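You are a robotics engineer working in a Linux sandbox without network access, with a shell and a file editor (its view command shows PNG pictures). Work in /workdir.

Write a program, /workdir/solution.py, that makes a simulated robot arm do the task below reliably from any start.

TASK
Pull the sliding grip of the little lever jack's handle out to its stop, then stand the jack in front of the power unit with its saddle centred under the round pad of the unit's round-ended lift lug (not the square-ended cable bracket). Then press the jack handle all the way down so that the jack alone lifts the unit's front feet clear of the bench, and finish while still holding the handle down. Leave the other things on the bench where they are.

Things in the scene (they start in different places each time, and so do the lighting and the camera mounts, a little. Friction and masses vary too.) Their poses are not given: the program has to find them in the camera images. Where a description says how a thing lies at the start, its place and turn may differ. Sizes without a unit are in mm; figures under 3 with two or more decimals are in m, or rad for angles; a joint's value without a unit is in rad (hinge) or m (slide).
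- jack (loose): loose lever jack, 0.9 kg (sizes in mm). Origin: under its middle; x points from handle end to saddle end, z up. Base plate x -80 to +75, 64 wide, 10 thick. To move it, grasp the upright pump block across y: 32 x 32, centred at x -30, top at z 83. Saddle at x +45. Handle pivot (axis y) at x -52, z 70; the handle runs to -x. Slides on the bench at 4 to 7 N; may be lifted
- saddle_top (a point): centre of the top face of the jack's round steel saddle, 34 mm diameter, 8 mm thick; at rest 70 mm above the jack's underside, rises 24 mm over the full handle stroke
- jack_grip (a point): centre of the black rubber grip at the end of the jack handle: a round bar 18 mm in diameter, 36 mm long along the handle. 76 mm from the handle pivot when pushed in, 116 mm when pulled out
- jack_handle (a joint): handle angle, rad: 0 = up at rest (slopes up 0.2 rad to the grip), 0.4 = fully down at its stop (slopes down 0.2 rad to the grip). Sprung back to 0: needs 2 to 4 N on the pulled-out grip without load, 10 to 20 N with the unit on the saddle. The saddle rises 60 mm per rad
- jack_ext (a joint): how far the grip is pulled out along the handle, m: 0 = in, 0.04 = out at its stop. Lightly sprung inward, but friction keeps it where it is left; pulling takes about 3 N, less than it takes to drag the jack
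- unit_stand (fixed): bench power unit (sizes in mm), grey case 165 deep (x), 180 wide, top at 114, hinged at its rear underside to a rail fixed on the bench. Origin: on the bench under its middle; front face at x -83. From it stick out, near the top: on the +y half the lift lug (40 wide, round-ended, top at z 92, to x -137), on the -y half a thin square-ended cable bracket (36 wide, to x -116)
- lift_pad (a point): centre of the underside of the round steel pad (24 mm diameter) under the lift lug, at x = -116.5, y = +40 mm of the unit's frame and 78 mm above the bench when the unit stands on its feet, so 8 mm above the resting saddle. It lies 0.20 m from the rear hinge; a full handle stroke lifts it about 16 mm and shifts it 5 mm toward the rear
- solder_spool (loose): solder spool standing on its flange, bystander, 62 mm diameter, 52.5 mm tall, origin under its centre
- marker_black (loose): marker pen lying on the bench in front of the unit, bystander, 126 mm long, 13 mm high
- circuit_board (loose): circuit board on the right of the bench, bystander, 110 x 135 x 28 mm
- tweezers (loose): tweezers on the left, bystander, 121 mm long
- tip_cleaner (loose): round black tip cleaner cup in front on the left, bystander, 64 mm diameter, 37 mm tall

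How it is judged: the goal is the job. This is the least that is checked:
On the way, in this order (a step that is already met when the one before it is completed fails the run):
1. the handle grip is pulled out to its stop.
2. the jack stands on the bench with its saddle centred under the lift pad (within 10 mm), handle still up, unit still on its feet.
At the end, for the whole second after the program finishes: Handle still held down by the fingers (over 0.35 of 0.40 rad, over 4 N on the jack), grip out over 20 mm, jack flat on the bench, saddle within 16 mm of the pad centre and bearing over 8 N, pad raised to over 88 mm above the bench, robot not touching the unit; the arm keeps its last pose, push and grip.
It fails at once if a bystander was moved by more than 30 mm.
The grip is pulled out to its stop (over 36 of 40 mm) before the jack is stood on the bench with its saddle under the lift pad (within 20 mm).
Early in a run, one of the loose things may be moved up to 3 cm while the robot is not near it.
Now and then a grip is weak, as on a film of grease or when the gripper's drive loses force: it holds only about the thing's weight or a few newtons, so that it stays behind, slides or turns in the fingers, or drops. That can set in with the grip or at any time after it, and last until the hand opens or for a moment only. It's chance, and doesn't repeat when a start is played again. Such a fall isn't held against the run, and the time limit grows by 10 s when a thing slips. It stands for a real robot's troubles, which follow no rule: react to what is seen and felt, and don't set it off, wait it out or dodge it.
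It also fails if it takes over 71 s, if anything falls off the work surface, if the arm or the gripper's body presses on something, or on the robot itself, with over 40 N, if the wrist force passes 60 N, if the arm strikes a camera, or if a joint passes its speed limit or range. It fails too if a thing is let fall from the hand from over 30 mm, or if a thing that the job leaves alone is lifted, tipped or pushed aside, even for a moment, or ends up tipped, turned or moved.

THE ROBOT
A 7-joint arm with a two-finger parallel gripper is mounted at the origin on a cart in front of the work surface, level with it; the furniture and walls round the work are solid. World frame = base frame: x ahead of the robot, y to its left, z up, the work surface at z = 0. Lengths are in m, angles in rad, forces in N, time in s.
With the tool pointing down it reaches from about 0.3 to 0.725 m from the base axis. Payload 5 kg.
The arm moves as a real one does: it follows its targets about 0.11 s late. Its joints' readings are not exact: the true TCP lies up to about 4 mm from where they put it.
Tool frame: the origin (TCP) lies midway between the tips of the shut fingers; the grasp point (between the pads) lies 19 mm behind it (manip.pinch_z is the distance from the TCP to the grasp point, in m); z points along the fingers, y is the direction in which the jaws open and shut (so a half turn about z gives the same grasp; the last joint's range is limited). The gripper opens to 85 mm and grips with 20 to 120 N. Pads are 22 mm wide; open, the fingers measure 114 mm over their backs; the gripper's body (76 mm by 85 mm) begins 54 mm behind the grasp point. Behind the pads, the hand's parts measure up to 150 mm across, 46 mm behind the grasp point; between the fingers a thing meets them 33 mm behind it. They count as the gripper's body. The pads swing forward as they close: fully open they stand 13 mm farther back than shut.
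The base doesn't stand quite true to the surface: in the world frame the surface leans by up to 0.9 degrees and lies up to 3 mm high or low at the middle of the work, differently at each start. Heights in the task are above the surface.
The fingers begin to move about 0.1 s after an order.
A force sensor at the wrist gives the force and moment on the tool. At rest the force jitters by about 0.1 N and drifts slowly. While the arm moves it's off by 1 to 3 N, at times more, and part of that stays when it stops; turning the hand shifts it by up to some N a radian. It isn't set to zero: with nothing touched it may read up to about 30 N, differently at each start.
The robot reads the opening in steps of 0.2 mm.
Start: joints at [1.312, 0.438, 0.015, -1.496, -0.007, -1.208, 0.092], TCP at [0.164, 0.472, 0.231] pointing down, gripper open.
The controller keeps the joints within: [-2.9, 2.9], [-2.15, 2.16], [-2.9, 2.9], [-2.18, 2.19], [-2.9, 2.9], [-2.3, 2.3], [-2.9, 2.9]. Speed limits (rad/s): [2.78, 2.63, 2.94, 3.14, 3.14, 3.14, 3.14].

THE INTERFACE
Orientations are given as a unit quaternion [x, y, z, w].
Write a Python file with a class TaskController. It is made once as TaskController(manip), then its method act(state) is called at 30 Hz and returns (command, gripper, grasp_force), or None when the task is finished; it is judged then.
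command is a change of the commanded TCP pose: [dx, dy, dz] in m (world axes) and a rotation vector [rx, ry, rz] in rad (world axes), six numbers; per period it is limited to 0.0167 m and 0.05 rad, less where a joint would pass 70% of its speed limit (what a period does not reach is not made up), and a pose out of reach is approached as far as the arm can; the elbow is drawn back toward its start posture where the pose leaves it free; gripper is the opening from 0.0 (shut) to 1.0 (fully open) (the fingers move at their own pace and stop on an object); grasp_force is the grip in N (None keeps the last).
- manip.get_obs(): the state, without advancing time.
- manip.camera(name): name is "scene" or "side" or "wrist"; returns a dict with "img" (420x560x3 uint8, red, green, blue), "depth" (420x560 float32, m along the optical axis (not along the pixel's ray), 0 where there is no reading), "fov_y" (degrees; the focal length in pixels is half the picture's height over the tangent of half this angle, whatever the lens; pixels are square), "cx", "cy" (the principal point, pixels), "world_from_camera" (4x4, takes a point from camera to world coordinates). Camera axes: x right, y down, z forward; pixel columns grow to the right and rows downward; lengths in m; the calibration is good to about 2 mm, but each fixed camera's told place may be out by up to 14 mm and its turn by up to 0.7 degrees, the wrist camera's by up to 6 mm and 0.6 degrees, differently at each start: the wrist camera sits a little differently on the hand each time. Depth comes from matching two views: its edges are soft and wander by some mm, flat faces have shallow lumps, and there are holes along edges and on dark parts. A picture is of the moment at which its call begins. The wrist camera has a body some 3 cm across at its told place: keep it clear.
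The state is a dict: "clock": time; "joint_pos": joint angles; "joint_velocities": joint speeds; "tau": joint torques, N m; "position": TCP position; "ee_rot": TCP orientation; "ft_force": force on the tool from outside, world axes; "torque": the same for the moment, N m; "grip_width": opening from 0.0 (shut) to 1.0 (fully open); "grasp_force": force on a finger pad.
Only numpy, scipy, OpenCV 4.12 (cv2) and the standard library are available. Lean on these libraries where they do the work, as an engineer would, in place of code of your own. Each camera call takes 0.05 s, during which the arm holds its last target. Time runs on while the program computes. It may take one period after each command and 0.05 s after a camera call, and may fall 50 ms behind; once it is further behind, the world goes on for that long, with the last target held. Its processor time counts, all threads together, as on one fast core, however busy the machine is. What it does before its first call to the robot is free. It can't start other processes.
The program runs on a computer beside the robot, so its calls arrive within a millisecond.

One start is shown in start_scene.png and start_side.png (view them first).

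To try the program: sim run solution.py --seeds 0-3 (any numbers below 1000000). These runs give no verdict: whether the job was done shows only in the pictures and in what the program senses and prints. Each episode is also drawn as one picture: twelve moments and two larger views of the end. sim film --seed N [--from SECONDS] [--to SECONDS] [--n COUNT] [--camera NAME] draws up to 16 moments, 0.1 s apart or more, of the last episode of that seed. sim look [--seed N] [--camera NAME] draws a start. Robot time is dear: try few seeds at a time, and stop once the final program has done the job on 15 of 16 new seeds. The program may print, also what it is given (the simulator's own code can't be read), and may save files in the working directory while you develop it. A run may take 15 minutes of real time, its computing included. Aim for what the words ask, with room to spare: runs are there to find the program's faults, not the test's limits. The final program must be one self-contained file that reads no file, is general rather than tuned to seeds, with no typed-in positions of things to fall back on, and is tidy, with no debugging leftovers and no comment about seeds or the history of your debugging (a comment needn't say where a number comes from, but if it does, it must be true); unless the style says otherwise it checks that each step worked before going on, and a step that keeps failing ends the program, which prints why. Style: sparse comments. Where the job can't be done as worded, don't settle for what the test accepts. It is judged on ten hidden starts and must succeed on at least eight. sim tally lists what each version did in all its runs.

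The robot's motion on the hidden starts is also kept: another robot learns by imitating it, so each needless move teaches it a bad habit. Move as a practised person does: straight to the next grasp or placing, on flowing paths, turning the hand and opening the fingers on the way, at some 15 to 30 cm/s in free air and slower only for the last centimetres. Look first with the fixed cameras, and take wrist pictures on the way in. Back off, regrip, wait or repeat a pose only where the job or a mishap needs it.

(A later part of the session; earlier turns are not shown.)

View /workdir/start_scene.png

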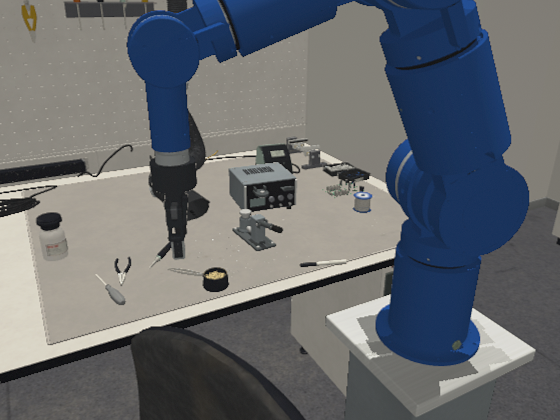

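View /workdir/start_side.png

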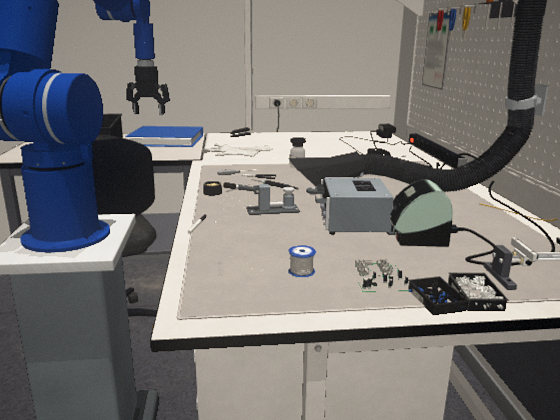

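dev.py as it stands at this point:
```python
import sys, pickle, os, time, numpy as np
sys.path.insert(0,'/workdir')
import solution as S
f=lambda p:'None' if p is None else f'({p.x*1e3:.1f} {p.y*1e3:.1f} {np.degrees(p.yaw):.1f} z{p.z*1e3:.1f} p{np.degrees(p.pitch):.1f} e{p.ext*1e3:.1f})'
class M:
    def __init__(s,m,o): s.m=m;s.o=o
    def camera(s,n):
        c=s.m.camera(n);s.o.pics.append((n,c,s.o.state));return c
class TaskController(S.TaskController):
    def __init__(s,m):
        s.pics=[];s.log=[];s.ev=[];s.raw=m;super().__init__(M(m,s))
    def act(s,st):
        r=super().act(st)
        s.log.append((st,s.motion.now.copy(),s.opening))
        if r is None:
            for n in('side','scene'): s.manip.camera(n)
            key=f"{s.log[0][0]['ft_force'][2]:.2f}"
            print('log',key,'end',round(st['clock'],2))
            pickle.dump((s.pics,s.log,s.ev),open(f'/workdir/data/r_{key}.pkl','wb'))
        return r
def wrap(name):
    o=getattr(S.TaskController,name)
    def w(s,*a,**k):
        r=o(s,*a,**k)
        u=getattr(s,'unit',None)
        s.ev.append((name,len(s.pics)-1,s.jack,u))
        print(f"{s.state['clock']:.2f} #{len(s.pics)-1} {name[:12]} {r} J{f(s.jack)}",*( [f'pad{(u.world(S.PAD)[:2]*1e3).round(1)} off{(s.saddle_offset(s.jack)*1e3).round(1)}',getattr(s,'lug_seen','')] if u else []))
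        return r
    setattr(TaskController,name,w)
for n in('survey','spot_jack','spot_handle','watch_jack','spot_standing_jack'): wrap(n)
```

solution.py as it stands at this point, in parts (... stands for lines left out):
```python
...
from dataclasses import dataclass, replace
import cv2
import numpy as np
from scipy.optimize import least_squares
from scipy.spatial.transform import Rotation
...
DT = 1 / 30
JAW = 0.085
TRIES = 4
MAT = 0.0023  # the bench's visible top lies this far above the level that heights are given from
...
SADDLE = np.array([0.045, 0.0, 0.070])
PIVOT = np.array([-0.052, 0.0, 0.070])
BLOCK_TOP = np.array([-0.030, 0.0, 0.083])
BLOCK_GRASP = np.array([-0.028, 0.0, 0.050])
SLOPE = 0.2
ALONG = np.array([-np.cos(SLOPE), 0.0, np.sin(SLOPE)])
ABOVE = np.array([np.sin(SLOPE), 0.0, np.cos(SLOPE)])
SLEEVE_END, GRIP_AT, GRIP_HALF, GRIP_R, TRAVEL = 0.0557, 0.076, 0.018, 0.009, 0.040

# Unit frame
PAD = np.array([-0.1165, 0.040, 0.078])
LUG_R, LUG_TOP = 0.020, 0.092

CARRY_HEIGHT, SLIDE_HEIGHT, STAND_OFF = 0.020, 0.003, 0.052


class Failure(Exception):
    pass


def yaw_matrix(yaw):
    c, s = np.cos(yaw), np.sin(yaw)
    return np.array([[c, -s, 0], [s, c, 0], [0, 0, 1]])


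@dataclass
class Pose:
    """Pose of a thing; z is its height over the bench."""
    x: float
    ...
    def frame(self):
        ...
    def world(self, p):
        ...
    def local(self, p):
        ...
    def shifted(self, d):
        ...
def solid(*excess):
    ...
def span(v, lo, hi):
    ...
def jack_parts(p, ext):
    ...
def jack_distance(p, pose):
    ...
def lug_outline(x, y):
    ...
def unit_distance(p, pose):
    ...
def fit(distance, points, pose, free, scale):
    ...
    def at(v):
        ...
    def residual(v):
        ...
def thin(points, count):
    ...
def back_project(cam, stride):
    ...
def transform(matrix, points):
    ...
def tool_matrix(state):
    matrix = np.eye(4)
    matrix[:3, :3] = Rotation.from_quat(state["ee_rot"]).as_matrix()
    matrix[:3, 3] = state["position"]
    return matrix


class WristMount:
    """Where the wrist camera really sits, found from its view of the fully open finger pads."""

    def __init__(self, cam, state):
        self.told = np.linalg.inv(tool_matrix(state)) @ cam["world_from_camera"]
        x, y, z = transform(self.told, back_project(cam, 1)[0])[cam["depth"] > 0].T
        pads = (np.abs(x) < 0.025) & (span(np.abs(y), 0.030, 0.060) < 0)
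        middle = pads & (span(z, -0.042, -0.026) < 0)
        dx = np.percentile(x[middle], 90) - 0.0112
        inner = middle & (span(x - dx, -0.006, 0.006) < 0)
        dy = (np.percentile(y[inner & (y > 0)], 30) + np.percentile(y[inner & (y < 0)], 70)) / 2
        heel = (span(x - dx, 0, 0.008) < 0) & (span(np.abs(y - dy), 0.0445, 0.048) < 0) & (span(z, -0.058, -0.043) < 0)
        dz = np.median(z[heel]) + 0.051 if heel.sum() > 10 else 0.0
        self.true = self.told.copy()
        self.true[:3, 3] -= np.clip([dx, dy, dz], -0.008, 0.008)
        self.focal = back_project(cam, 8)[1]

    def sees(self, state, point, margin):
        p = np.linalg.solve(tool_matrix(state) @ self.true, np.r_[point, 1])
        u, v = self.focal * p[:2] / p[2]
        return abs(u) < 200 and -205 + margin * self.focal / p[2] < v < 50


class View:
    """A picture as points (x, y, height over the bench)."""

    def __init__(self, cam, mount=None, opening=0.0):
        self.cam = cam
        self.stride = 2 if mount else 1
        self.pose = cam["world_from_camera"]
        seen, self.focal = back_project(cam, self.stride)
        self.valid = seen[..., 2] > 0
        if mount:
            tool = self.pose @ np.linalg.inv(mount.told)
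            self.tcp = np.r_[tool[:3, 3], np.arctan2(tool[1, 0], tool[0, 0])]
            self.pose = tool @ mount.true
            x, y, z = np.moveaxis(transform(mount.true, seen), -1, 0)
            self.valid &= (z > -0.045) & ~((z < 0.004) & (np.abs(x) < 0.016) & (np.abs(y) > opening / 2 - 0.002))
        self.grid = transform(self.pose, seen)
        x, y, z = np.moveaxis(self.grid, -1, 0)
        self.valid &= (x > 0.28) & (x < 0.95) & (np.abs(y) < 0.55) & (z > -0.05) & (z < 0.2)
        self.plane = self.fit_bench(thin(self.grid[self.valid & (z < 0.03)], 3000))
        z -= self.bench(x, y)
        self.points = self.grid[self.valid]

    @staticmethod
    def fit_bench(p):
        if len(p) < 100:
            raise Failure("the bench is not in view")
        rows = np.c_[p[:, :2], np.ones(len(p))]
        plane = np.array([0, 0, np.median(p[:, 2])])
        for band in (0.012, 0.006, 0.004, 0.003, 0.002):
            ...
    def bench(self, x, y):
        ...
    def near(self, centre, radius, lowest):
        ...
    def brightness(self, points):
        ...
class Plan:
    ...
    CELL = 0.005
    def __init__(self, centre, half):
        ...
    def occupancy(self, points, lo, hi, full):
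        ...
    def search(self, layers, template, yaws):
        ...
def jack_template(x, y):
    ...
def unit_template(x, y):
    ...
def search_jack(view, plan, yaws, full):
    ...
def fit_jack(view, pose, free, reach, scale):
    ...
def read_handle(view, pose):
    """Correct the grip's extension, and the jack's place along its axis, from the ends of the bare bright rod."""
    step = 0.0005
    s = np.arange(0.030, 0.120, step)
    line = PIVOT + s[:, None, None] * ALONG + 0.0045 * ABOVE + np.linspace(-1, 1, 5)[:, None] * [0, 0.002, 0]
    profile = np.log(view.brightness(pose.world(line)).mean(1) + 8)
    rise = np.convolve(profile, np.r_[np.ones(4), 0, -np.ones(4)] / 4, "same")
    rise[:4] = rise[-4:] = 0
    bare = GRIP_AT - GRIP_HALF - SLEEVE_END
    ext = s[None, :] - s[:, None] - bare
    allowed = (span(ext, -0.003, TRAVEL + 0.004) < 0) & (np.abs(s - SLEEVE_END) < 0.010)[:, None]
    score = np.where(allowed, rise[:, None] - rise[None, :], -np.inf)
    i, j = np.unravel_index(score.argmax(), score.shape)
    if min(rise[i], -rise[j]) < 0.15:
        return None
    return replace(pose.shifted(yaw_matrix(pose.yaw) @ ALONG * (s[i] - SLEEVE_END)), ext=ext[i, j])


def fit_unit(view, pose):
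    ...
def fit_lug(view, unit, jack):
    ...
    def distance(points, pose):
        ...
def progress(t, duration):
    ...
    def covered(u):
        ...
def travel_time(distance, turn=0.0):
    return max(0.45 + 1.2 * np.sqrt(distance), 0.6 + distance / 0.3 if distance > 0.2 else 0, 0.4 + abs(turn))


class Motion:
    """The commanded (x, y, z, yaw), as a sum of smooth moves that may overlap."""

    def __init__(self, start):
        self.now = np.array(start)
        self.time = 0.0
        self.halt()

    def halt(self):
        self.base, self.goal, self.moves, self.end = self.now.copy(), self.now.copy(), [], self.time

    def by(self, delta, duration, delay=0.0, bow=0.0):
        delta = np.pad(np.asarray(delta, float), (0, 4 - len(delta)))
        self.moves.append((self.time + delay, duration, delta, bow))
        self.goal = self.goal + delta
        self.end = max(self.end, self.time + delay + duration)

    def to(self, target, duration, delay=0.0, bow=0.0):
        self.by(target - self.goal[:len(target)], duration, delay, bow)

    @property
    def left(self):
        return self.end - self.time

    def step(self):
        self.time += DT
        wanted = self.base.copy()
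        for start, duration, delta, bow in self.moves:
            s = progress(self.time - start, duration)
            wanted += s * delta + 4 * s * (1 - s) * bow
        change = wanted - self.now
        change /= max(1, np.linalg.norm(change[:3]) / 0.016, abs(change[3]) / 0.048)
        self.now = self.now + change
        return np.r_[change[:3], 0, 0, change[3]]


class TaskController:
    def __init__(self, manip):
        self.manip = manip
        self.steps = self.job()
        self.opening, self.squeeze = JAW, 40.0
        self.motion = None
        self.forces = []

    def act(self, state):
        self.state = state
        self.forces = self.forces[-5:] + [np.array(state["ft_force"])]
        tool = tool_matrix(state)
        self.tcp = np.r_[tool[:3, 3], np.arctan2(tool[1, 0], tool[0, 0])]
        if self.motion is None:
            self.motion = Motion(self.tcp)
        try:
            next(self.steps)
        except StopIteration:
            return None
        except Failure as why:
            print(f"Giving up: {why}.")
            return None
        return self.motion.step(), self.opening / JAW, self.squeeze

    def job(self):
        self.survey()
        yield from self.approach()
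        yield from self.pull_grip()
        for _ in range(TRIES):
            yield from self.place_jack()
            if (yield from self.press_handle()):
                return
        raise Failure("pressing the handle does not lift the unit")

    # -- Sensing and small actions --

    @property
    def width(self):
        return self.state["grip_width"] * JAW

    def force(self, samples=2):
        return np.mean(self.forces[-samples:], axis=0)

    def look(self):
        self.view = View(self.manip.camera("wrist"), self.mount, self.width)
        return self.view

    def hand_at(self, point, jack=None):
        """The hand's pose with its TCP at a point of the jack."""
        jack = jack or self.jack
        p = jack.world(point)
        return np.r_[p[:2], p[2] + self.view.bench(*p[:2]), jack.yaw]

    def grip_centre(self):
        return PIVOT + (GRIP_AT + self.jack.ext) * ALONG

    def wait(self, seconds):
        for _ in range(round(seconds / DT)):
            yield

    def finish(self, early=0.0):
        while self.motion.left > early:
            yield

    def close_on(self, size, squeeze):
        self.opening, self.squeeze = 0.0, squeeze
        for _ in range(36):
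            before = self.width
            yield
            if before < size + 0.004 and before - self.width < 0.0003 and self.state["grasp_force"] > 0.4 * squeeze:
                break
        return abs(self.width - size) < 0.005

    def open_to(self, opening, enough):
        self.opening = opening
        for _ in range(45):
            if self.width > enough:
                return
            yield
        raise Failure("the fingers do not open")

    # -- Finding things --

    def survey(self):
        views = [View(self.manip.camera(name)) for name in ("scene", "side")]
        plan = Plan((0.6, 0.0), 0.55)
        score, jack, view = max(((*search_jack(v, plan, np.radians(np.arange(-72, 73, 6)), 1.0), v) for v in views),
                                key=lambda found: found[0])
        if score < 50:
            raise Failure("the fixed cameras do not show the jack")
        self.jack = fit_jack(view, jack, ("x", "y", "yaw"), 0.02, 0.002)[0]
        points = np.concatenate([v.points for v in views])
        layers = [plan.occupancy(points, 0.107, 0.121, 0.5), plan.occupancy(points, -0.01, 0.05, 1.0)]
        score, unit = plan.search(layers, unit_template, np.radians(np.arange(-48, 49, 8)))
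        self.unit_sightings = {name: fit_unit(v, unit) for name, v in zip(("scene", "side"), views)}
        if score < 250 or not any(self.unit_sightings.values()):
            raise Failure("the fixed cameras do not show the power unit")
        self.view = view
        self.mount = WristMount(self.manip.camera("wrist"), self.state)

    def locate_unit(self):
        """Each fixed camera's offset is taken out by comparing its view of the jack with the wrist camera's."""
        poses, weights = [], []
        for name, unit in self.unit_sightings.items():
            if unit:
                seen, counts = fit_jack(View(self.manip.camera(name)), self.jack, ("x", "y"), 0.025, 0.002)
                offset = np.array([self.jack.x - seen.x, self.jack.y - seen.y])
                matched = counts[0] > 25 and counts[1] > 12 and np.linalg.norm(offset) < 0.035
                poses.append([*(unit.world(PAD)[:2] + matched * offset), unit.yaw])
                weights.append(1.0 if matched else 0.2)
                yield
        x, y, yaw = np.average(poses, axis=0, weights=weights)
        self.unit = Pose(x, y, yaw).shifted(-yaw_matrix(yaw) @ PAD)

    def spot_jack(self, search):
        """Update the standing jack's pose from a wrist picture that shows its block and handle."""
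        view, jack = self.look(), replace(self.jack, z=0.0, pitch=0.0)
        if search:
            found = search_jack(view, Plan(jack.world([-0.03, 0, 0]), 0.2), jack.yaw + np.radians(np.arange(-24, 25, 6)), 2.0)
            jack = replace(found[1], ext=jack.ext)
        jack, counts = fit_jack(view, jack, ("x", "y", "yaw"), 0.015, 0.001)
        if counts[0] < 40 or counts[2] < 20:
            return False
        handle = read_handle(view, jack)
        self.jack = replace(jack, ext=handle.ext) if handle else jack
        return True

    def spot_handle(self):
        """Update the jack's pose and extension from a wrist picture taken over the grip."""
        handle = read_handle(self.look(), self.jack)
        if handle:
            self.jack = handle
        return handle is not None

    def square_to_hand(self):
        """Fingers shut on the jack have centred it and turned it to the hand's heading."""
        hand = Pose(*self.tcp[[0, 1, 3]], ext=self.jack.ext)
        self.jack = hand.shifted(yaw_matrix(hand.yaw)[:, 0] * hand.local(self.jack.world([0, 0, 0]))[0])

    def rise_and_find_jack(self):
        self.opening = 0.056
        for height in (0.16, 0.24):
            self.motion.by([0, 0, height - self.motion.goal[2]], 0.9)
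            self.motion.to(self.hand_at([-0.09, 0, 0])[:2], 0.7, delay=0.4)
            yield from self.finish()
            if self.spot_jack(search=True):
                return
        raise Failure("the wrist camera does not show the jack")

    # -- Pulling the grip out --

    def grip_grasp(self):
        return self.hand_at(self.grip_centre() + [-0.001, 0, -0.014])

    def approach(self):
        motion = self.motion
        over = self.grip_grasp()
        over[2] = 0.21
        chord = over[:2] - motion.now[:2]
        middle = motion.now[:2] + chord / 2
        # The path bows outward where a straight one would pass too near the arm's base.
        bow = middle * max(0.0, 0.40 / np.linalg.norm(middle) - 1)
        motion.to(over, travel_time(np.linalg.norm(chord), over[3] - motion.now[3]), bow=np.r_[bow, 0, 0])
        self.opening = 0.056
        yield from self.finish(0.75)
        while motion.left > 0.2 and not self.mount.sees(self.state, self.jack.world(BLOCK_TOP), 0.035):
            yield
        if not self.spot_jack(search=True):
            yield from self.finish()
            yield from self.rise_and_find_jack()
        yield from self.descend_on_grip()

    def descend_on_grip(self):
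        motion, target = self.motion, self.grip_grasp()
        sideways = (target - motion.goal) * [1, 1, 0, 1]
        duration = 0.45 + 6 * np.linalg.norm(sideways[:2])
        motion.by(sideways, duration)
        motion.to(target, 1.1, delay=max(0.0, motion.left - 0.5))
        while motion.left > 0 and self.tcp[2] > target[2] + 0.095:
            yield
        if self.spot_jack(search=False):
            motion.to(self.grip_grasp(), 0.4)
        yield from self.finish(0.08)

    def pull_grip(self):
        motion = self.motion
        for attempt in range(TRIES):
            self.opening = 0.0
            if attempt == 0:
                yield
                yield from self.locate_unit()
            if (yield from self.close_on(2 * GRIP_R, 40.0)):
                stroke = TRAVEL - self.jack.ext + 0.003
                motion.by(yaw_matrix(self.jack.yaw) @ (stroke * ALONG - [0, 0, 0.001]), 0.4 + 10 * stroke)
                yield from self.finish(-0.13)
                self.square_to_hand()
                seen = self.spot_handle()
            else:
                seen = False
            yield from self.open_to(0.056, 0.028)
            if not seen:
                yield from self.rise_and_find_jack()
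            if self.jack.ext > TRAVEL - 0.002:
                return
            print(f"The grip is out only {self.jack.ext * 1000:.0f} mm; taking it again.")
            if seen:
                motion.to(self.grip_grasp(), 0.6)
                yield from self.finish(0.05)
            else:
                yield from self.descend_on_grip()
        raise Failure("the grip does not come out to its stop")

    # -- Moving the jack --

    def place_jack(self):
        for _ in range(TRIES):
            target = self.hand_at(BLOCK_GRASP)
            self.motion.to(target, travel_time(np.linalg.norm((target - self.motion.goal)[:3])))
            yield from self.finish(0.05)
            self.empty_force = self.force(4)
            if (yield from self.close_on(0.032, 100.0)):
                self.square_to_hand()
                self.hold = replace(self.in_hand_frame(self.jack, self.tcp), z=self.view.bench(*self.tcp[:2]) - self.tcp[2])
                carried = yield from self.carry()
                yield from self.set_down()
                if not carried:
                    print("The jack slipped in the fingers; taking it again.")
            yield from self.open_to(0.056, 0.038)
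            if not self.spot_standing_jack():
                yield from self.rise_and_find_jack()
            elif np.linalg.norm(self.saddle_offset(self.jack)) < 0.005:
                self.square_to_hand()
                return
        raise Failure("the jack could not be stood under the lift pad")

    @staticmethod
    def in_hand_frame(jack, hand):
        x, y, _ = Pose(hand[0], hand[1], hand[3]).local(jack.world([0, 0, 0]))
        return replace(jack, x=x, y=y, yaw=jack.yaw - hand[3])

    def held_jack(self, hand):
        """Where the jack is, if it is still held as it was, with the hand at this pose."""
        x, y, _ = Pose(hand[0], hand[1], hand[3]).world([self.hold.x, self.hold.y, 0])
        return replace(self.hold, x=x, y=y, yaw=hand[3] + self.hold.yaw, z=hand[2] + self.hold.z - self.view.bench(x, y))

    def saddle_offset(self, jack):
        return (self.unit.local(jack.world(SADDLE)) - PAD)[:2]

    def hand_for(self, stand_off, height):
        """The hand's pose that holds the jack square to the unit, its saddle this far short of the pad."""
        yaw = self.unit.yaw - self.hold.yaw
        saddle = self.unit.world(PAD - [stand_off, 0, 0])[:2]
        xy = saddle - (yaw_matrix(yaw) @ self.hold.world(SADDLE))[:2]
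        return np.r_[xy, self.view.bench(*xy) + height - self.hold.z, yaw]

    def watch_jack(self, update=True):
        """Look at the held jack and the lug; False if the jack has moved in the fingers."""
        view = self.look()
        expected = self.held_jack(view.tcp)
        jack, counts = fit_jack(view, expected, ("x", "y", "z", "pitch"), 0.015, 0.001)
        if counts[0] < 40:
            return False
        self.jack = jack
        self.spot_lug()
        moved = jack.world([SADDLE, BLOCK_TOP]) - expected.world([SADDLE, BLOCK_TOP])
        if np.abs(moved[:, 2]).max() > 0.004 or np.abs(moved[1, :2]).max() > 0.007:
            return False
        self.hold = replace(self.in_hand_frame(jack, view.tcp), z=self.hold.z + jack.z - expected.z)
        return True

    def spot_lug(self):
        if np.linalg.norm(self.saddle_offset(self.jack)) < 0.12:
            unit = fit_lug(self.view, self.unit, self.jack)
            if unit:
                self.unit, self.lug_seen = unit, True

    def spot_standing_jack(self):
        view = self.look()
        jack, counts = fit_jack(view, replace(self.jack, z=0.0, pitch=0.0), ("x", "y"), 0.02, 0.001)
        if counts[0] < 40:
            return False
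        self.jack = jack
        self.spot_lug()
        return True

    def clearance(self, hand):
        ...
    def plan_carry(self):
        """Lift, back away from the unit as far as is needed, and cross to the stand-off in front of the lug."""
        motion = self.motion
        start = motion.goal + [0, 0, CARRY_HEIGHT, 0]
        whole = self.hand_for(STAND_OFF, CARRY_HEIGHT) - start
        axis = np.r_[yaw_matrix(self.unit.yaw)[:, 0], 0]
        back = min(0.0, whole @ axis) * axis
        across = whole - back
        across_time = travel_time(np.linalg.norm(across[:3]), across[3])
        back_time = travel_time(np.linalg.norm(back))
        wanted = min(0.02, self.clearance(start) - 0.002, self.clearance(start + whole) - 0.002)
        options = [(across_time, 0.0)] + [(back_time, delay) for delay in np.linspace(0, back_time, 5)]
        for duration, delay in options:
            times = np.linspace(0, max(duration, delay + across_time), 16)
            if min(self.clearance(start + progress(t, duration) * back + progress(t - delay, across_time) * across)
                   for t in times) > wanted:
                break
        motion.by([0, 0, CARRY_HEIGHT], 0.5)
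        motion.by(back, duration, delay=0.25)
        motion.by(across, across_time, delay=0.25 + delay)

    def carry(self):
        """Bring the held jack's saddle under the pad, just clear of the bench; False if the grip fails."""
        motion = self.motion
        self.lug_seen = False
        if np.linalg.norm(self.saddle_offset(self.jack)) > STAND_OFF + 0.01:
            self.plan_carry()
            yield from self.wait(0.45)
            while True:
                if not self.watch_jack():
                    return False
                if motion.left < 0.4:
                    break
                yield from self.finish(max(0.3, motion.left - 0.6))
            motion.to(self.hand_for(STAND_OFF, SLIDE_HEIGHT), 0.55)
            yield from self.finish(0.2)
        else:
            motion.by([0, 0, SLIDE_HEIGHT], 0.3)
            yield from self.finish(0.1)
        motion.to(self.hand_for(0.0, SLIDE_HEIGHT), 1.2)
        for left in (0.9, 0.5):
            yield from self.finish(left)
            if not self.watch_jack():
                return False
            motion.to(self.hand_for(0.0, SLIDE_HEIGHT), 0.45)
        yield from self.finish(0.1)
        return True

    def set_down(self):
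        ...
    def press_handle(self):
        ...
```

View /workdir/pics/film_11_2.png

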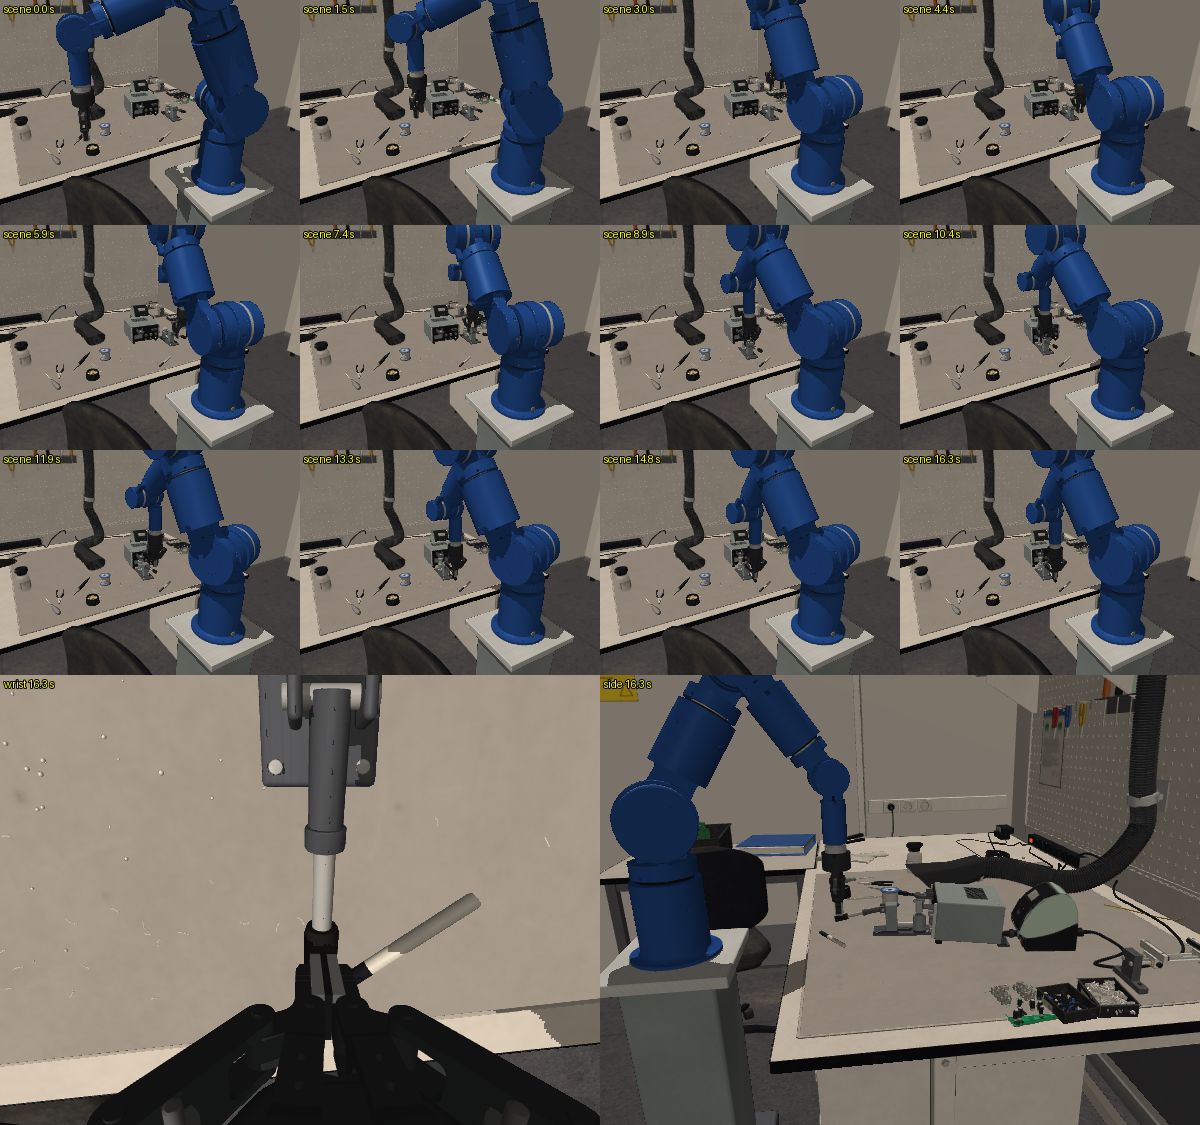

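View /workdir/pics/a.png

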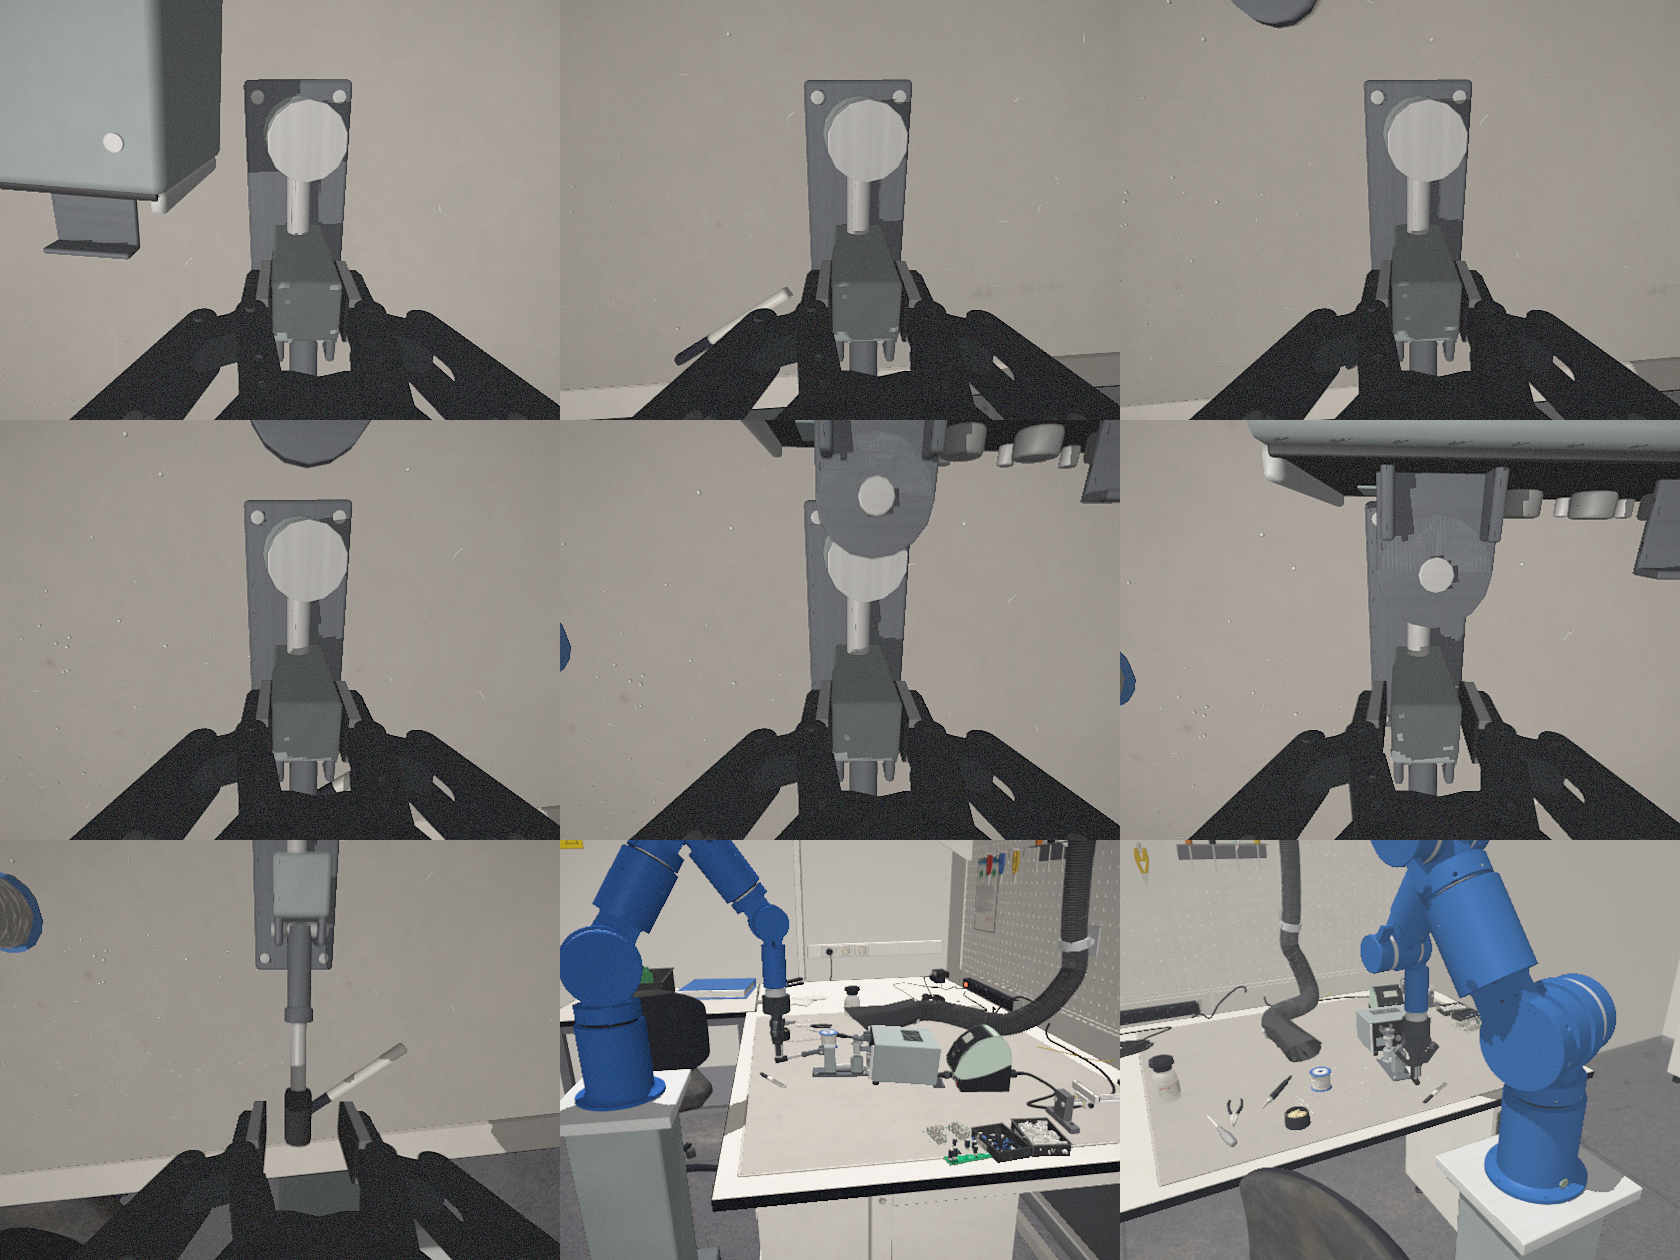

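```bash
cd /workdir; cat > t4.py <<'E'
from t1 import *
import sys
for key in sys.argv[1:]:
  pics,log,ev=pickle.load(open(f'data/r_{key}.pkl','rb'))
  J=[e for e in ev if e[0]=='spot_jack'][-1][2];U=ev[-1][3];print(key,'J',f(J),'U',f(U),U.world(PAD)*1e3)
  ims=[]
  for i,(n,c,st) in enumerate(pics[:8]):
    if n=='wrist': continue
    v=View(c);u=fit_unit(v,U)
    j,cn=fit_jack(v,J,('x','y'),.025,.002);j2,cn2=fit_jack(v,J,('x','y','z'),.025,.002)
    print(i,n,'jack off',np.round([(J.x-j.x)*1e3,(J.y-j.y)*1e3],1),cn,np.round([(J.x-j2.x)*1e3,(J.y-j2.y)*1e3,j2.z*1e3],1),'pad off',(U.world(PAD)-u.world(PAD))[:2].round(4)*1e3,np.degrees(U.yaw-u.yaw).round(1))
    Q=J.local(v.points);Q=Q[abs(Q[:,1])<.04];T=Q[Q[:,2]>.02]
    ims.append(np.vstack([viz.scat(Q[:,0],Q[:,2],(-.2,.12),(-.01,.13),2500),viz.scat(T[:,0],T[:,1],(-.2,.12),(-.04,.04),2500)]))
  cv2.imwrite('pics/a.png',cv2.erode(np.vstack([np.hstack(ims[:2]),np.hstack(ims[2:4])]),np.ones((2,2))))
E
python3 t4.py -15.20
```

View /workdir/pics/a.png

```text
-15.20 J (609.7 -148.6 -3.2 z0.0 p0.0 e5.7) U (734.2 -19.3 -7.1 z0.0 p0.0 e0.0) [623.5424  34.7522  78.    ]
0 scene jack off [18.6  1. ] [67 28 37 13] [18.5  0.9 -0.8] pad off [ 9.5 -9.1] 0.6
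1 side jack off [11.8 -0.2] [218 114  60  33] [11.7 -0.  -0.4] pad off [ 5.8 -9. ] 0.4
5 scene jack off [  2.4 -15.9] [41 28 33 16] [  1.6 -15.4   2.1] pad off [ 10.3 -11.3] 1.1
6 side jack off [-2.9 -9.9] [201 135  67  17] [-3.3 -9.9 -0.7] pad off [  1.8 -10.3] 1.6
```

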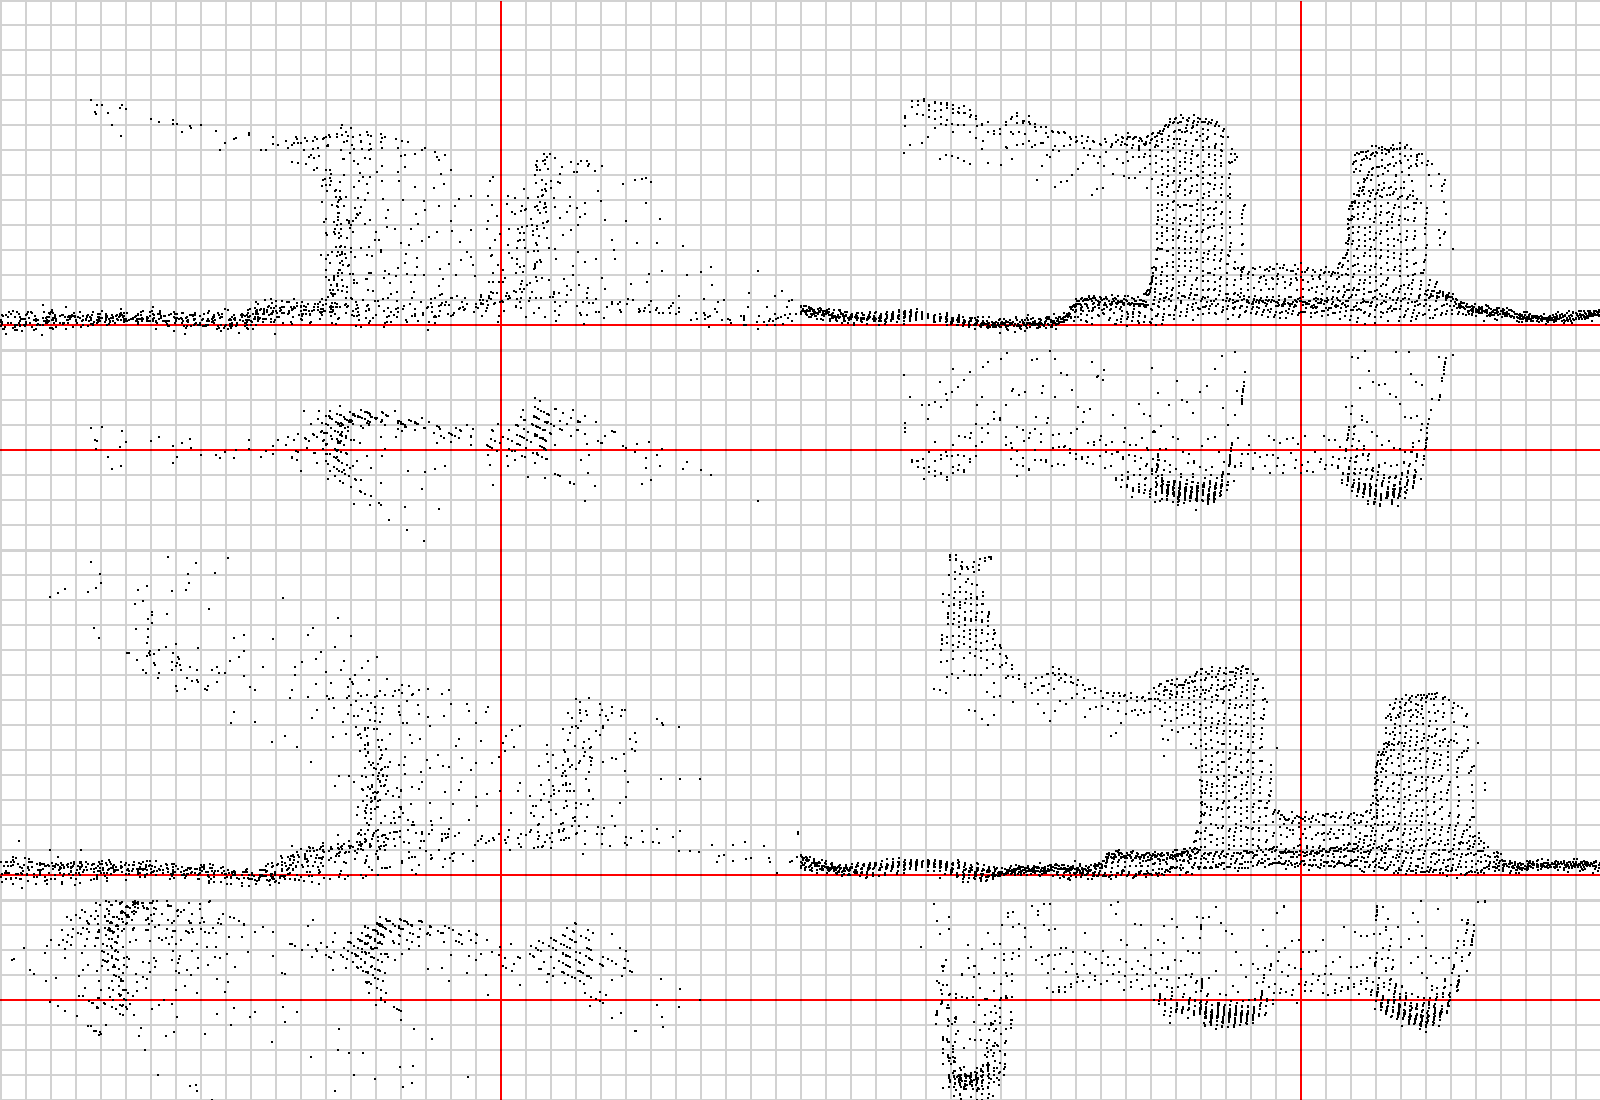

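```bash
cd /workdir; python3 - <<'E'
s=open('solution.py').read()
def R(a,b):
    global s
    assert s.count(a)==1,a
    s=s.replace(a,b)
def between(a,b,new):
    global s
    i=s.index(a);j=s.index(b,i) if b else len(s)
    s=s[:i]+new+s[j:]
R("CARRY_HEIGHT, SLIDE_HEIGHT, STAND_OFF = 0.020, 0.003, 0.052","CARRY_HEIGHT, SLIDE_HEIGHT = 0.020, 0.004\nFAR_STAND_OFF, STAND_OFF = 0.058, 0.050\nOPEN, SPEED = 0.056, 0.29")
s=s.replace("= 0.056\n","= OPEN\n").replace("open_to(0.056, ","let_go(")
R("    if min(rise[i], -rise[j]) < 0.15:","    if rise[i] < 0.15 or -rise[j] < 0.4:")
R("    return max(0.45 + 1.2 * np.sqrt(distance), 0.6 + distance / 0.3 if distance > 0.2 else 0, 0.4 + abs(turn))",
"    cruise = distance / SPEED\n    return max(0.45 + 1.2 * np.sqrt(distance), cruise + min(cruise, 0.6), 0.4 + abs(turn))")
R("        self.now = np.array(start)\n","        self.now, self.velocity = np.array(start), np.zeros(4)\n")
R("    def by(self,",'''    def brake(self, duration):
        self.halt()
        self.base -= self.velocity * duration / 2
        self.goal = self.base.copy()
        self.by(self.velocity * duration, 2 * duration, delay=-duration)

    def by(self,''')
R("        self.now = self.now + change\n","        self.now, self.velocity = self.now + change, change / DT\n")
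R("        self.forces = []\n","        self.forces = []\n        self.lug_seen = False\n")
R('''                return
        raise Failure("pressing the handle does not lift the unit")''','''                return
            yield from self.rise_and_find_jack()
            if self.jack.ext < TRAVEL - 0.008:
                yield from self.descend_on_grip()
                yield from self.pull_grip()
        raise Failure("the handle cannot be held at its stop with the unit on the saddle")''')
R("        yield from self.pull_grip()\n        for _ in","        self.opening = 0.0\n        yield\n        yield from self.locate_unit()\n        yield from self.pull_grip()\n        for _ in")
between("    def close_on(","    # -- Finding things",'''    def close_on(self, size, squeeze):
        """True once the fingers squeeze something of this size."""
        self.opening, self.squeeze = 0.0, squeeze
        for _ in range(24):
            yield
            if self.width < size + 0.002 and self.state["grasp_force"] > 0.5 * squeeze:
                return self.width > size - 0.005
        return False

    def let_go(self, enough):
        self.opening = OPEN
        for _ in range(60):
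            yield
            if self.width > enough:
                return
        raise Failure("the fingers do not open")

''')
between("    def pull_grip(","    # -- Moving the jack",'''    def pull_grip(self):
        motion = self.motion
        for _ in range(TRIES):
            if (yield from self.close_on(2 * GRIP_R, 40.0)):
                stroke = TRAVEL - self.jack.ext + 0.003
                motion.by(yaw_matrix(self.jack.yaw) @ (stroke * ALONG), 0.4 + 10 * stroke)
                yield from self.finish(-0.13)
                self.square_to_hand()
            seen = self.spot_handle()
            yield from self.let_go(0.028)
            if not seen:
                yield from self.rise_and_find_jack()
            if self.jack.ext > TRAVEL - 0.0025:
                return
            print(f"The grip is out only {self.jack.ext * 1000:.0f} mm; taking it again.")
            if seen:
                motion.to(self.grip_grasp(), 0.6)
                yield from self.finish(0.05)
            else:
                yield from self.descend_on_grip()
        raise Failure("the grip does not come out to its stop")

''')
between("    def place_jack(","    @staticmethod\n    def in_hand",'''    def place_jack(self):
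        for _ in range(TRIES + 1):
            yield from self.reach_block()
            self.empty_force = self.force(4)
            # A light grip at first: squeezing swings the pads forward, which presses the jack into the bench.
            if (yield from self.close_on(0.032, 25.0)):
                self.square_to_hand()
                self.hold = replace(self.in_hand_frame(self.jack, self.tcp), z=self.view.bench(*self.tcp[:2]) - self.tcp[2])
                try:
                    yield from self.carry()
                except Slip as why:
                    print(f"The jack {why}; taking it again.")
                    yield from self.stop_carrying()
                yield from self.set_down()
            yield from self.let_go(0.036)
            if not self.spot_standing_jack():
                yield from self.rise_and_find_jack()
            elif self.lug_seen and np.linalg.norm(self.saddle_offset(self.jack)) < 0.005:
                self.square_to_hand()
                return
        raise Failure("the jack could not be stood under the lift pad")

    def reach_block(self):
        motion = self.motion
        delta = self.hand_at(BLOCK_GRASP) - motion.goal
        duration = travel_time(np.linalg.norm(delta[:3]), delta[3])
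        motion.by(delta * [1, 1, 0, 1], duration)
        motion.by(delta * [0, 0, 1, 0], duration, delay=0.4 * (delta[2] < -0.06))
        yield from self.finish(0.05)

''')
R("class Failure(Exception):\n    pass\n","class Failure(Exception):\n    pass\n\n\nclass Slip(Exception):\n    pass\n")
between("    def watch_jack(","    def spot_standing_jack",'''    def watch_jack(self):
        """Look at the held jack and the lug, and check that the jack has not moved in the fingers."""
        view = self.look()
        expected = self.held_jack(view.tcp)
        jack, counts = fit_jack(view, expected, ("x", "y", "z", "pitch"), 0.015, 0.001)
        if counts[0] < 40:
            raise Slip("is not seen in the fingers")
        self.jack = jack
        self.hold = replace(self.in_hand_frame(jack, view.tcp), z=self.hold.z + jack.z - expected.z)
        self.spot_lug()
        moved = jack.world([SADDLE, BLOCK_TOP]) - expected.world([SADDLE, BLOCK_TOP])
        if abs(jack.pitch) > 0.035 or np.abs(moved[:, 2]).max() > 0.004 or np.abs(moved[1, :2]).max() > 0.007:
            raise Slip("has moved in the fingers")

    def spot_lug(self):
        if np.linalg.norm(self.saddle_offset(self.jack)) < 0.13:
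            unit = fit_lug(self.view, self.unit, self.jack)
            if unit:
                self.unit, self.lug_seen = unit, True

''')
R("whole = self.hand_for(STAND_OFF, CARRY_HEIGHT)","whole = self.hand_for(FAR_STAND_OFF, CARRY_HEIGHT)")
between("    def carry(",None,'''    def weight_felt(self, samples=3):
        return self.empty_force[2] - self.force(samples)[2]

    def carry_until(self, done):
        while not done():
            if self.weight_felt() < 3.5:
                raise Slip("no longer hangs from the fingers")
            if self.weight_felt() > 20 or np.linalg.norm((self.force() - self.empty_force)[:2]) > 12:
                raise Slip("has caught on something")
            yield

    def carry(self):
        """Bring the held jack's saddle under the pad, just clear of the bench."""
        motion = self.motion
        far = np.linalg.norm(self.saddle_offset(self.jack)) > STAND_OFF + 0.01
        if far:
            self.plan_carry()
        else:
            motion.by([0, 0, SLIDE_HEIGHT], 0.3)
        yield from self.wait(0.17)
        self.squeeze = 60.0
        yield from self.wait(0.27)
        self.watch_jack()
        if far:
            yield from self.cross_to_lug()
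        motion.to(self.hand_for(0.0, SLIDE_HEIGHT), 1.2)
        for left in (0.8, 0.45):
            yield from self.carry_until(lambda: motion.left <= left)
            self.watch_jack()
            motion.to(self.hand_for(0.0, SLIDE_HEIGHT), 0.45)
        yield from self.carry_until(lambda: motion.left <= 0.15)

    def cross_to_lug(self):
        motion = self.motion

        def beside():
            return abs(self.saddle_offset(self.held_jack(self.tcp))[1])

        while motion.left > 0.35:
            due, was_far = motion.time + 1.0, beside() > 0.11
            yield from self.carry_until(lambda: motion.time > due or motion.left <= 0.35 or was_far and beside() < 0.09)
            self.watch_jack()
            if self.lug_seen and motion.left > 0.35:
                motion.to(self.hand_for(STAND_OFF + 0.004, CARRY_HEIGHT), motion.left)
        motion.to(self.hand_for(STAND_OFF, SLIDE_HEIGHT), 0.6)
        yield from self.carry_until(lambda: motion.left <= 0.25)

    def stop_carrying(self):
        self.squeeze = 20.0
        self.motion.brake(0.15)
        yield from self.finish(-0.15)
        if self.weight_felt() > 3.5:
            try:
                self.watch_jack()
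            except Slip:
                pass

    def set_down(self):
        """Lower the jack to just over the bench, then creep until the bench takes its weight."""
        motion = self.motion
        self.squeeze = 25.0
        if self.weight_felt() > 3.5:
            drop = max(0.0, self.held_jack(motion.goal).world([BLOCK_TOP[0], 0, 0])[2] - 0.0012)
            duration = 0.3 + 30 * drop
            motion.by([0, 0, -drop], duration)
            motion.by([0, 0, -0.005], 1.8, delay=duration - 0.45)
            while motion.left > 0 and self.weight_felt(1) > 3.5:
                yield
            lag = -0.13 * motion.velocity[2]
            motion.halt()
            motion.by([0, 0, lag], 2 * DT)
        self.jack = self.held_jack(self.tcp)

    # -- Pressing --

    def fingertips_on_grip(self, slope):
        """The hand's pose with the flat of the shut fingertips resting on the grip, the handle at this slope."""
        reach = GRIP_AT + self.jack.ext + 0.003
        touch = reach + np.sign(slope) * 0.011
        return self.hand_at([PIVOT[0] - reach * np.cos(slope), 0, PIVOT[2] + touch * np.sin(slope) + GRIP_R * np.cos(slope)])

    def press_handle(self):
        """Press the grip down with the shut fingertips; True once it is held at its stop under the unit's load."""
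        motion = self.motion
        over = self.fingertips_on_grip(SLOPE) + [0, 0, 0.015, 0]
        motion.by([0, 0, over[2] - motion.goal[2]], 0.7)
        motion.to(over, 1.05, delay=0.05)
        while motion.left > 0 and self.tcp[2] < over[2] - 0.015:
            yield
        self.opening, self.squeeze = 0.0, 60.0
        yield from self.finish(0.3)
        if self.spot_handle() and self.jack.ext < TRAVEL - 0.008:
            print("The grip has slid back in.")
            return False
        motion.to(self.fingertips_on_grip(SLOPE)[:2], 0.3)
        yield from self.finish(0.15)
        held = yield from self.push_to_stop(self.fingertips_on_grip(-SLOPE)[2])
        if not held:
            motion.to(over, 0.9)
            yield from self.finish()
        return held

    def push_to_stop(self, stop):
        motion = self.motion
        motion.by([0, 0, stop + 0.005 - motion.goal[2]], 1.4)
        motion.by(yaw_matrix(self.jack.yaw) @ [-0.003, 0, 0], 0.6, delay=0.3)
        motion.by([0, 0, -0.012], 2.3, delay=0.9)
        yield from self.wait(0.33)
        free, loads, stopped = self.force(4)[2], [], False
        while motion.left > 0 and not stopped:
            push = self.force(1)[2] - free
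            if 0.006 < self.tcp[2] - stop < 0.024:
                loads.append(push)
            load = np.median(loads) if loads else 0.0
            stopped = push > (load + 4 if self.tcp[2] < stop + 0.006 else 35)
            if not stopped:
                yield
        motion.halt()
        if not stopped or self.tcp[2] > stop + 0.006 or load < 6:
            print(f"The handle is {(self.tcp[2] - stop) * 1000:.0f} mm from its stop, at a load of {load:.0f} N.")
            return False
        # Settle a few newtons onto the stop: much more would tip the jack.
        motion.by([0, 0, 0.0003], DT)
        for _ in range(12):
            yield
            motion.by([0, 0, np.clip(self.force(1)[2] - free - load - 6, -10, 10) * 6e-6], DT)
        return self.force(3)[2] - free > max(load, 6)
''')
open('solution.py','w').write(s)
s=open('dev.py').read()
s=s.replace("        r=o(s,*a,**k)\n","        try: r=o(s,*a,**k)\n        except S.Slip: print('SLIP',s.state['clock'],f(s.jack));raise\n")
open('dev.py','w').write(s)
E
sim run dev.py --seeds 0-3
```

```text
seed 0: ran (17.36 s, 0.26 s of it while the program computed)
  peaks (forces smoothed over 0.04 s; joint_speed as a share of its limit): {'wrist_N': 27.19, 'joint_speed': 0.26}
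  printed:
    0.00 #2 survey None J(532.6 -322.4 7.7 z0.0 p0.0 e0.0)
    3.21 #3 spot_jack True J(538.6 -319.6 9.3 z0.0 p0.0 e0.7)
    4.09 #4 spot_jack True J(539.3 -336.9 9.3 z0.0 p0.0 e1.2)
    5.94 #7 spot_handle True J(536.5 -336.8 9.5 z0.0 p0.0 e40.7) pad[661.6  35.2] off[   1.4 -373.4] False
    7.86 #8 watch_jack None J(534.7 -331.5 9.6 z11.0 p0.7 e40.7) pad[661.6  35.2] off[  -0.8 -368.2] False
    8.94 #9 watch_jack None J(551.1 -102.2 -3.3 z23.1 p0.5 e40.7) pad[661.6  35.2] off[ -32.6 -150.9] False
    9.22 #10 watch_jack None J(555.1 -37.2 -7.3 z24.0 p0.4 e40.7) pad[666.3  33.2] off[-47.6 -88.8] True
    9.47 #11 watch_jack None J(558.1 18.1 -10.1 z25.2 p0.2 e40.7) pad[667.3  35.1] off[-57.6 -38.5] True
    10.32 #12 watch_jack None J(582.9 54.8 -12.7 z6.3 p-0.2 e40.7) pad[668.6  36.1] off[-43.   -0.6] True
    10.71 #13 watch_jack None J(606.6 50.4 -12.7 z5.2 p-0.1 e40.7) pad[668.9  35.6] off[-19.1   0.8] True
    11.96 #14 spot_standin True J(624.7 44.8 -12.7 z0.0 p0.0 e40.7) pad[669.2  35.3] off[-0.5 -0.5] True
    12.84 #15 spot_handle True J(624.5 45.4 -12.7 z0.0 p0.0 e39.7) pad[669.2  35.3] off[-0.8  0.1] True
    log -17.74 end 15.96
seed 1: ran (16.91 s, 0.29 s of it while the program computed)
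  peaks (forces smoothed over 0.04 s; joint_speed as a share of its limit): {'wrist_N': 26.92, 'joint_speed': 0.39}
  printed:
    0.00 #2 survey None J(615.7 -226.8 -0.1 z0.0 p0.0 e0.0)
    2.98 #3 spot_jack True J(635.7 -228.3 2.7 z0.0 p0.0 e6.7)
    3.83 #4 spot_jack True J(634.2 -230.6 2.3 z0.0 p0.0 e7.2)
    5.64 #7 spot_handle True J(632.0 -230.8 2.4 z0.0 p0.0 e38.7) pad[596.2  33.5] off[  33.  -272.6] False
    7.59 #8 watch_jack None J(630.7 -225.7 2.6 z9.9 p0.6 e38.7) pad[596.2  33.5] off[  33.4 -267.3] False
    8.47 #9 watch_jack None J(509.9 -68.6 7.9 z19.9 p0.6 e38.7) pad[599.8  31.1] off[-60.5 -84. ] True
    8.69 #10 watch_jack None J(502.3 -22.5 9.4 z20.3 p0.6 e38.7) pad[599.8  31.1] off[-59.7 -36.1] True
    9.54 #11 watch_jack None J(514.5 14.5 10.0 z5.9 p-0.0 e38.7) pad[601.2  35.8] off[-44.2  -5.7] True
    9.93 #12 watch_jack None J(538.1 23.4 10.2 z5.4 p0.2 e38.7) pad[602.2  35.8] off[-20.   -0.8] True
    11.41 #13 spot_standin True J(559.0 27.8 10.2 z0.0 p0.0 e38.7) pad[602.8  35.7] off[ 0.5 -0. ] True
    12.29 #14 spot_handle True J(558.7 27.7 10.2 z0.0 p0.0 e39.2) pad[602.8  35.7] off[ 0.2 -0.1] True
    log -4.57 end 15.51
seed 2: ran (16.56 s, 0.28 s of it while the program computed)
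  peaks (forces smoothed over 0.04 s; joint_speed as a share of its limit): {'wrist_N': 27.52, 'joint_speed': 0.3}
  printed:
    0.00 #2 survey None J(597.6 -149.0 -3.5 z0.0 p0.0 e0.0)
    2.73 #3 spot_jack True J(611.0 -148.1 -3.3 z0.0 p0.0 e5.7)
    3.54 #4 spot_jack True J(609.7 -148.5 -3.1 z0.0 p0.0 e5.7)
    5.36 #7 spot_handle True J(605.9 -149.2 -3.1 z0.0 p0.0 e39.7) pad[615.3  32.7] off[  58.  -178.6] False
    7.28 #8 watch_jack None J(602.9 -148.2 -3.1 z11.8 p0.6 e39.7) pad[615.3  32.7] off[  55.6 -177.9] False
    8.29 #9 watch_jack None J(500.7 -44.4 -5.0 z20.1 p0.7 e39.7) pad[615.3  32.7] off[-58.4 -89.1] False
    8.51 #10 watch_jack None J(506.4 2.5 -5.9 z21.1 p0.3 e39.7) pad[615.3  32.7] off[-59.  -42.5] False
    9.36 #11 watch_jack None J(528.7 44.1 -7.2 z5.1 p0.0 e39.7) pad[622.6  35.4] off[-49.2  -3. ] True
    9.74 #12 watch_jack None J(556.6 42.4 -7.1 z5.1 p0.0 e39.7) pad[623.2  34.9] off[-22.   -0.7] True
    11.16 #13 spot_standin True J(578.5 40.3 -7.1 z0.0 p0.0 e39.7) pad[623.5  34.7] off[-0.3 -0. ] True
    12.04 #14 spot_handle True J(577.8 40.5 -7.1 z0.0 p0.0 e40.7) pad[623.5  34.7] off[-1.1  0. ] True
    log -15.20 end 15.16
seed 3: ran (16.52 s, 0.27 s of it while the program computed)
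  peaks (forces smoothed over 0.04 s; joint_speed as a share of its limit): {'wrist_N': 26.12, 'joint_speed': 0.34}
  printed:
    0.00 #2 survey None J(536.9 -180.5 15.4 z0.0 p0.0 e0.0)
    2.82 #3 spot_jack True J(553.5 -191.9 18.4 z0.0 p0.0 e10.2)
    3.70 #4 spot_jack True J(551.8 -193.0 18.2 z0.0 p0.0 e9.7)
    5.45 #7 spot_handle True J(549.0 -193.4 18.3 z0.0 p0.0 e40.2) pad[612.3 103.9] off[   5.3 -283.9] False
    7.37 #8 watch_jack None J(547.3 -189.9 18.4 z11.6 p0.4 e40.2) pad[612.3 103.9] off[   3.7 -280.3] False
    8.38 #9 watch_jack None J(502.1 22.4 2.2 z24.5 p-0.1 e40.2) pad[612.3 103.9] off[-57.8 -85.4] False
    8.63 #10 watch_jack None J(506.8 74.5 -1.9 z24.3 p-0.0 e40.2) pad[612.3 103.9] off[-57.5 -36.3] False
    9.48 #11 watch_jack None J(525.4 111.9 -5.2 z5.1 p-0.1 e40.2) pad[616.8 104.3] off[-46.8  -0.7] True
    9.87 #12 watch_jack None J(551.9 110.6 -5.2 z4.8 p-0.0 e40.2) pad[617.7 103.6] off[-21.2   1.1] True
    11.12 #13 spot_standin True J(572.5 107.5 -5.2 z0.0 p0.0 e40.2) pad[618.2 103.3] off[-0.9  0. ] True
    12.00 #14 spot_handle True J(571.7 107.8 -5.2 z0.0 p0.0 e39.7) pad[618.2 103.3] off[-1.7  0.2] True
    log 0.37 end 15.12
seed 0 drawn, picture: /workdir/pics/film_15_0.png
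seed 1 drawn, picture: /workdir/pics/film_15_1.png
seed 2 drawn, picture: /workdir/pics/film_15_2.png
seed 3 drawn, picture: /workdir/pics/film_15_3.png
4 run
```

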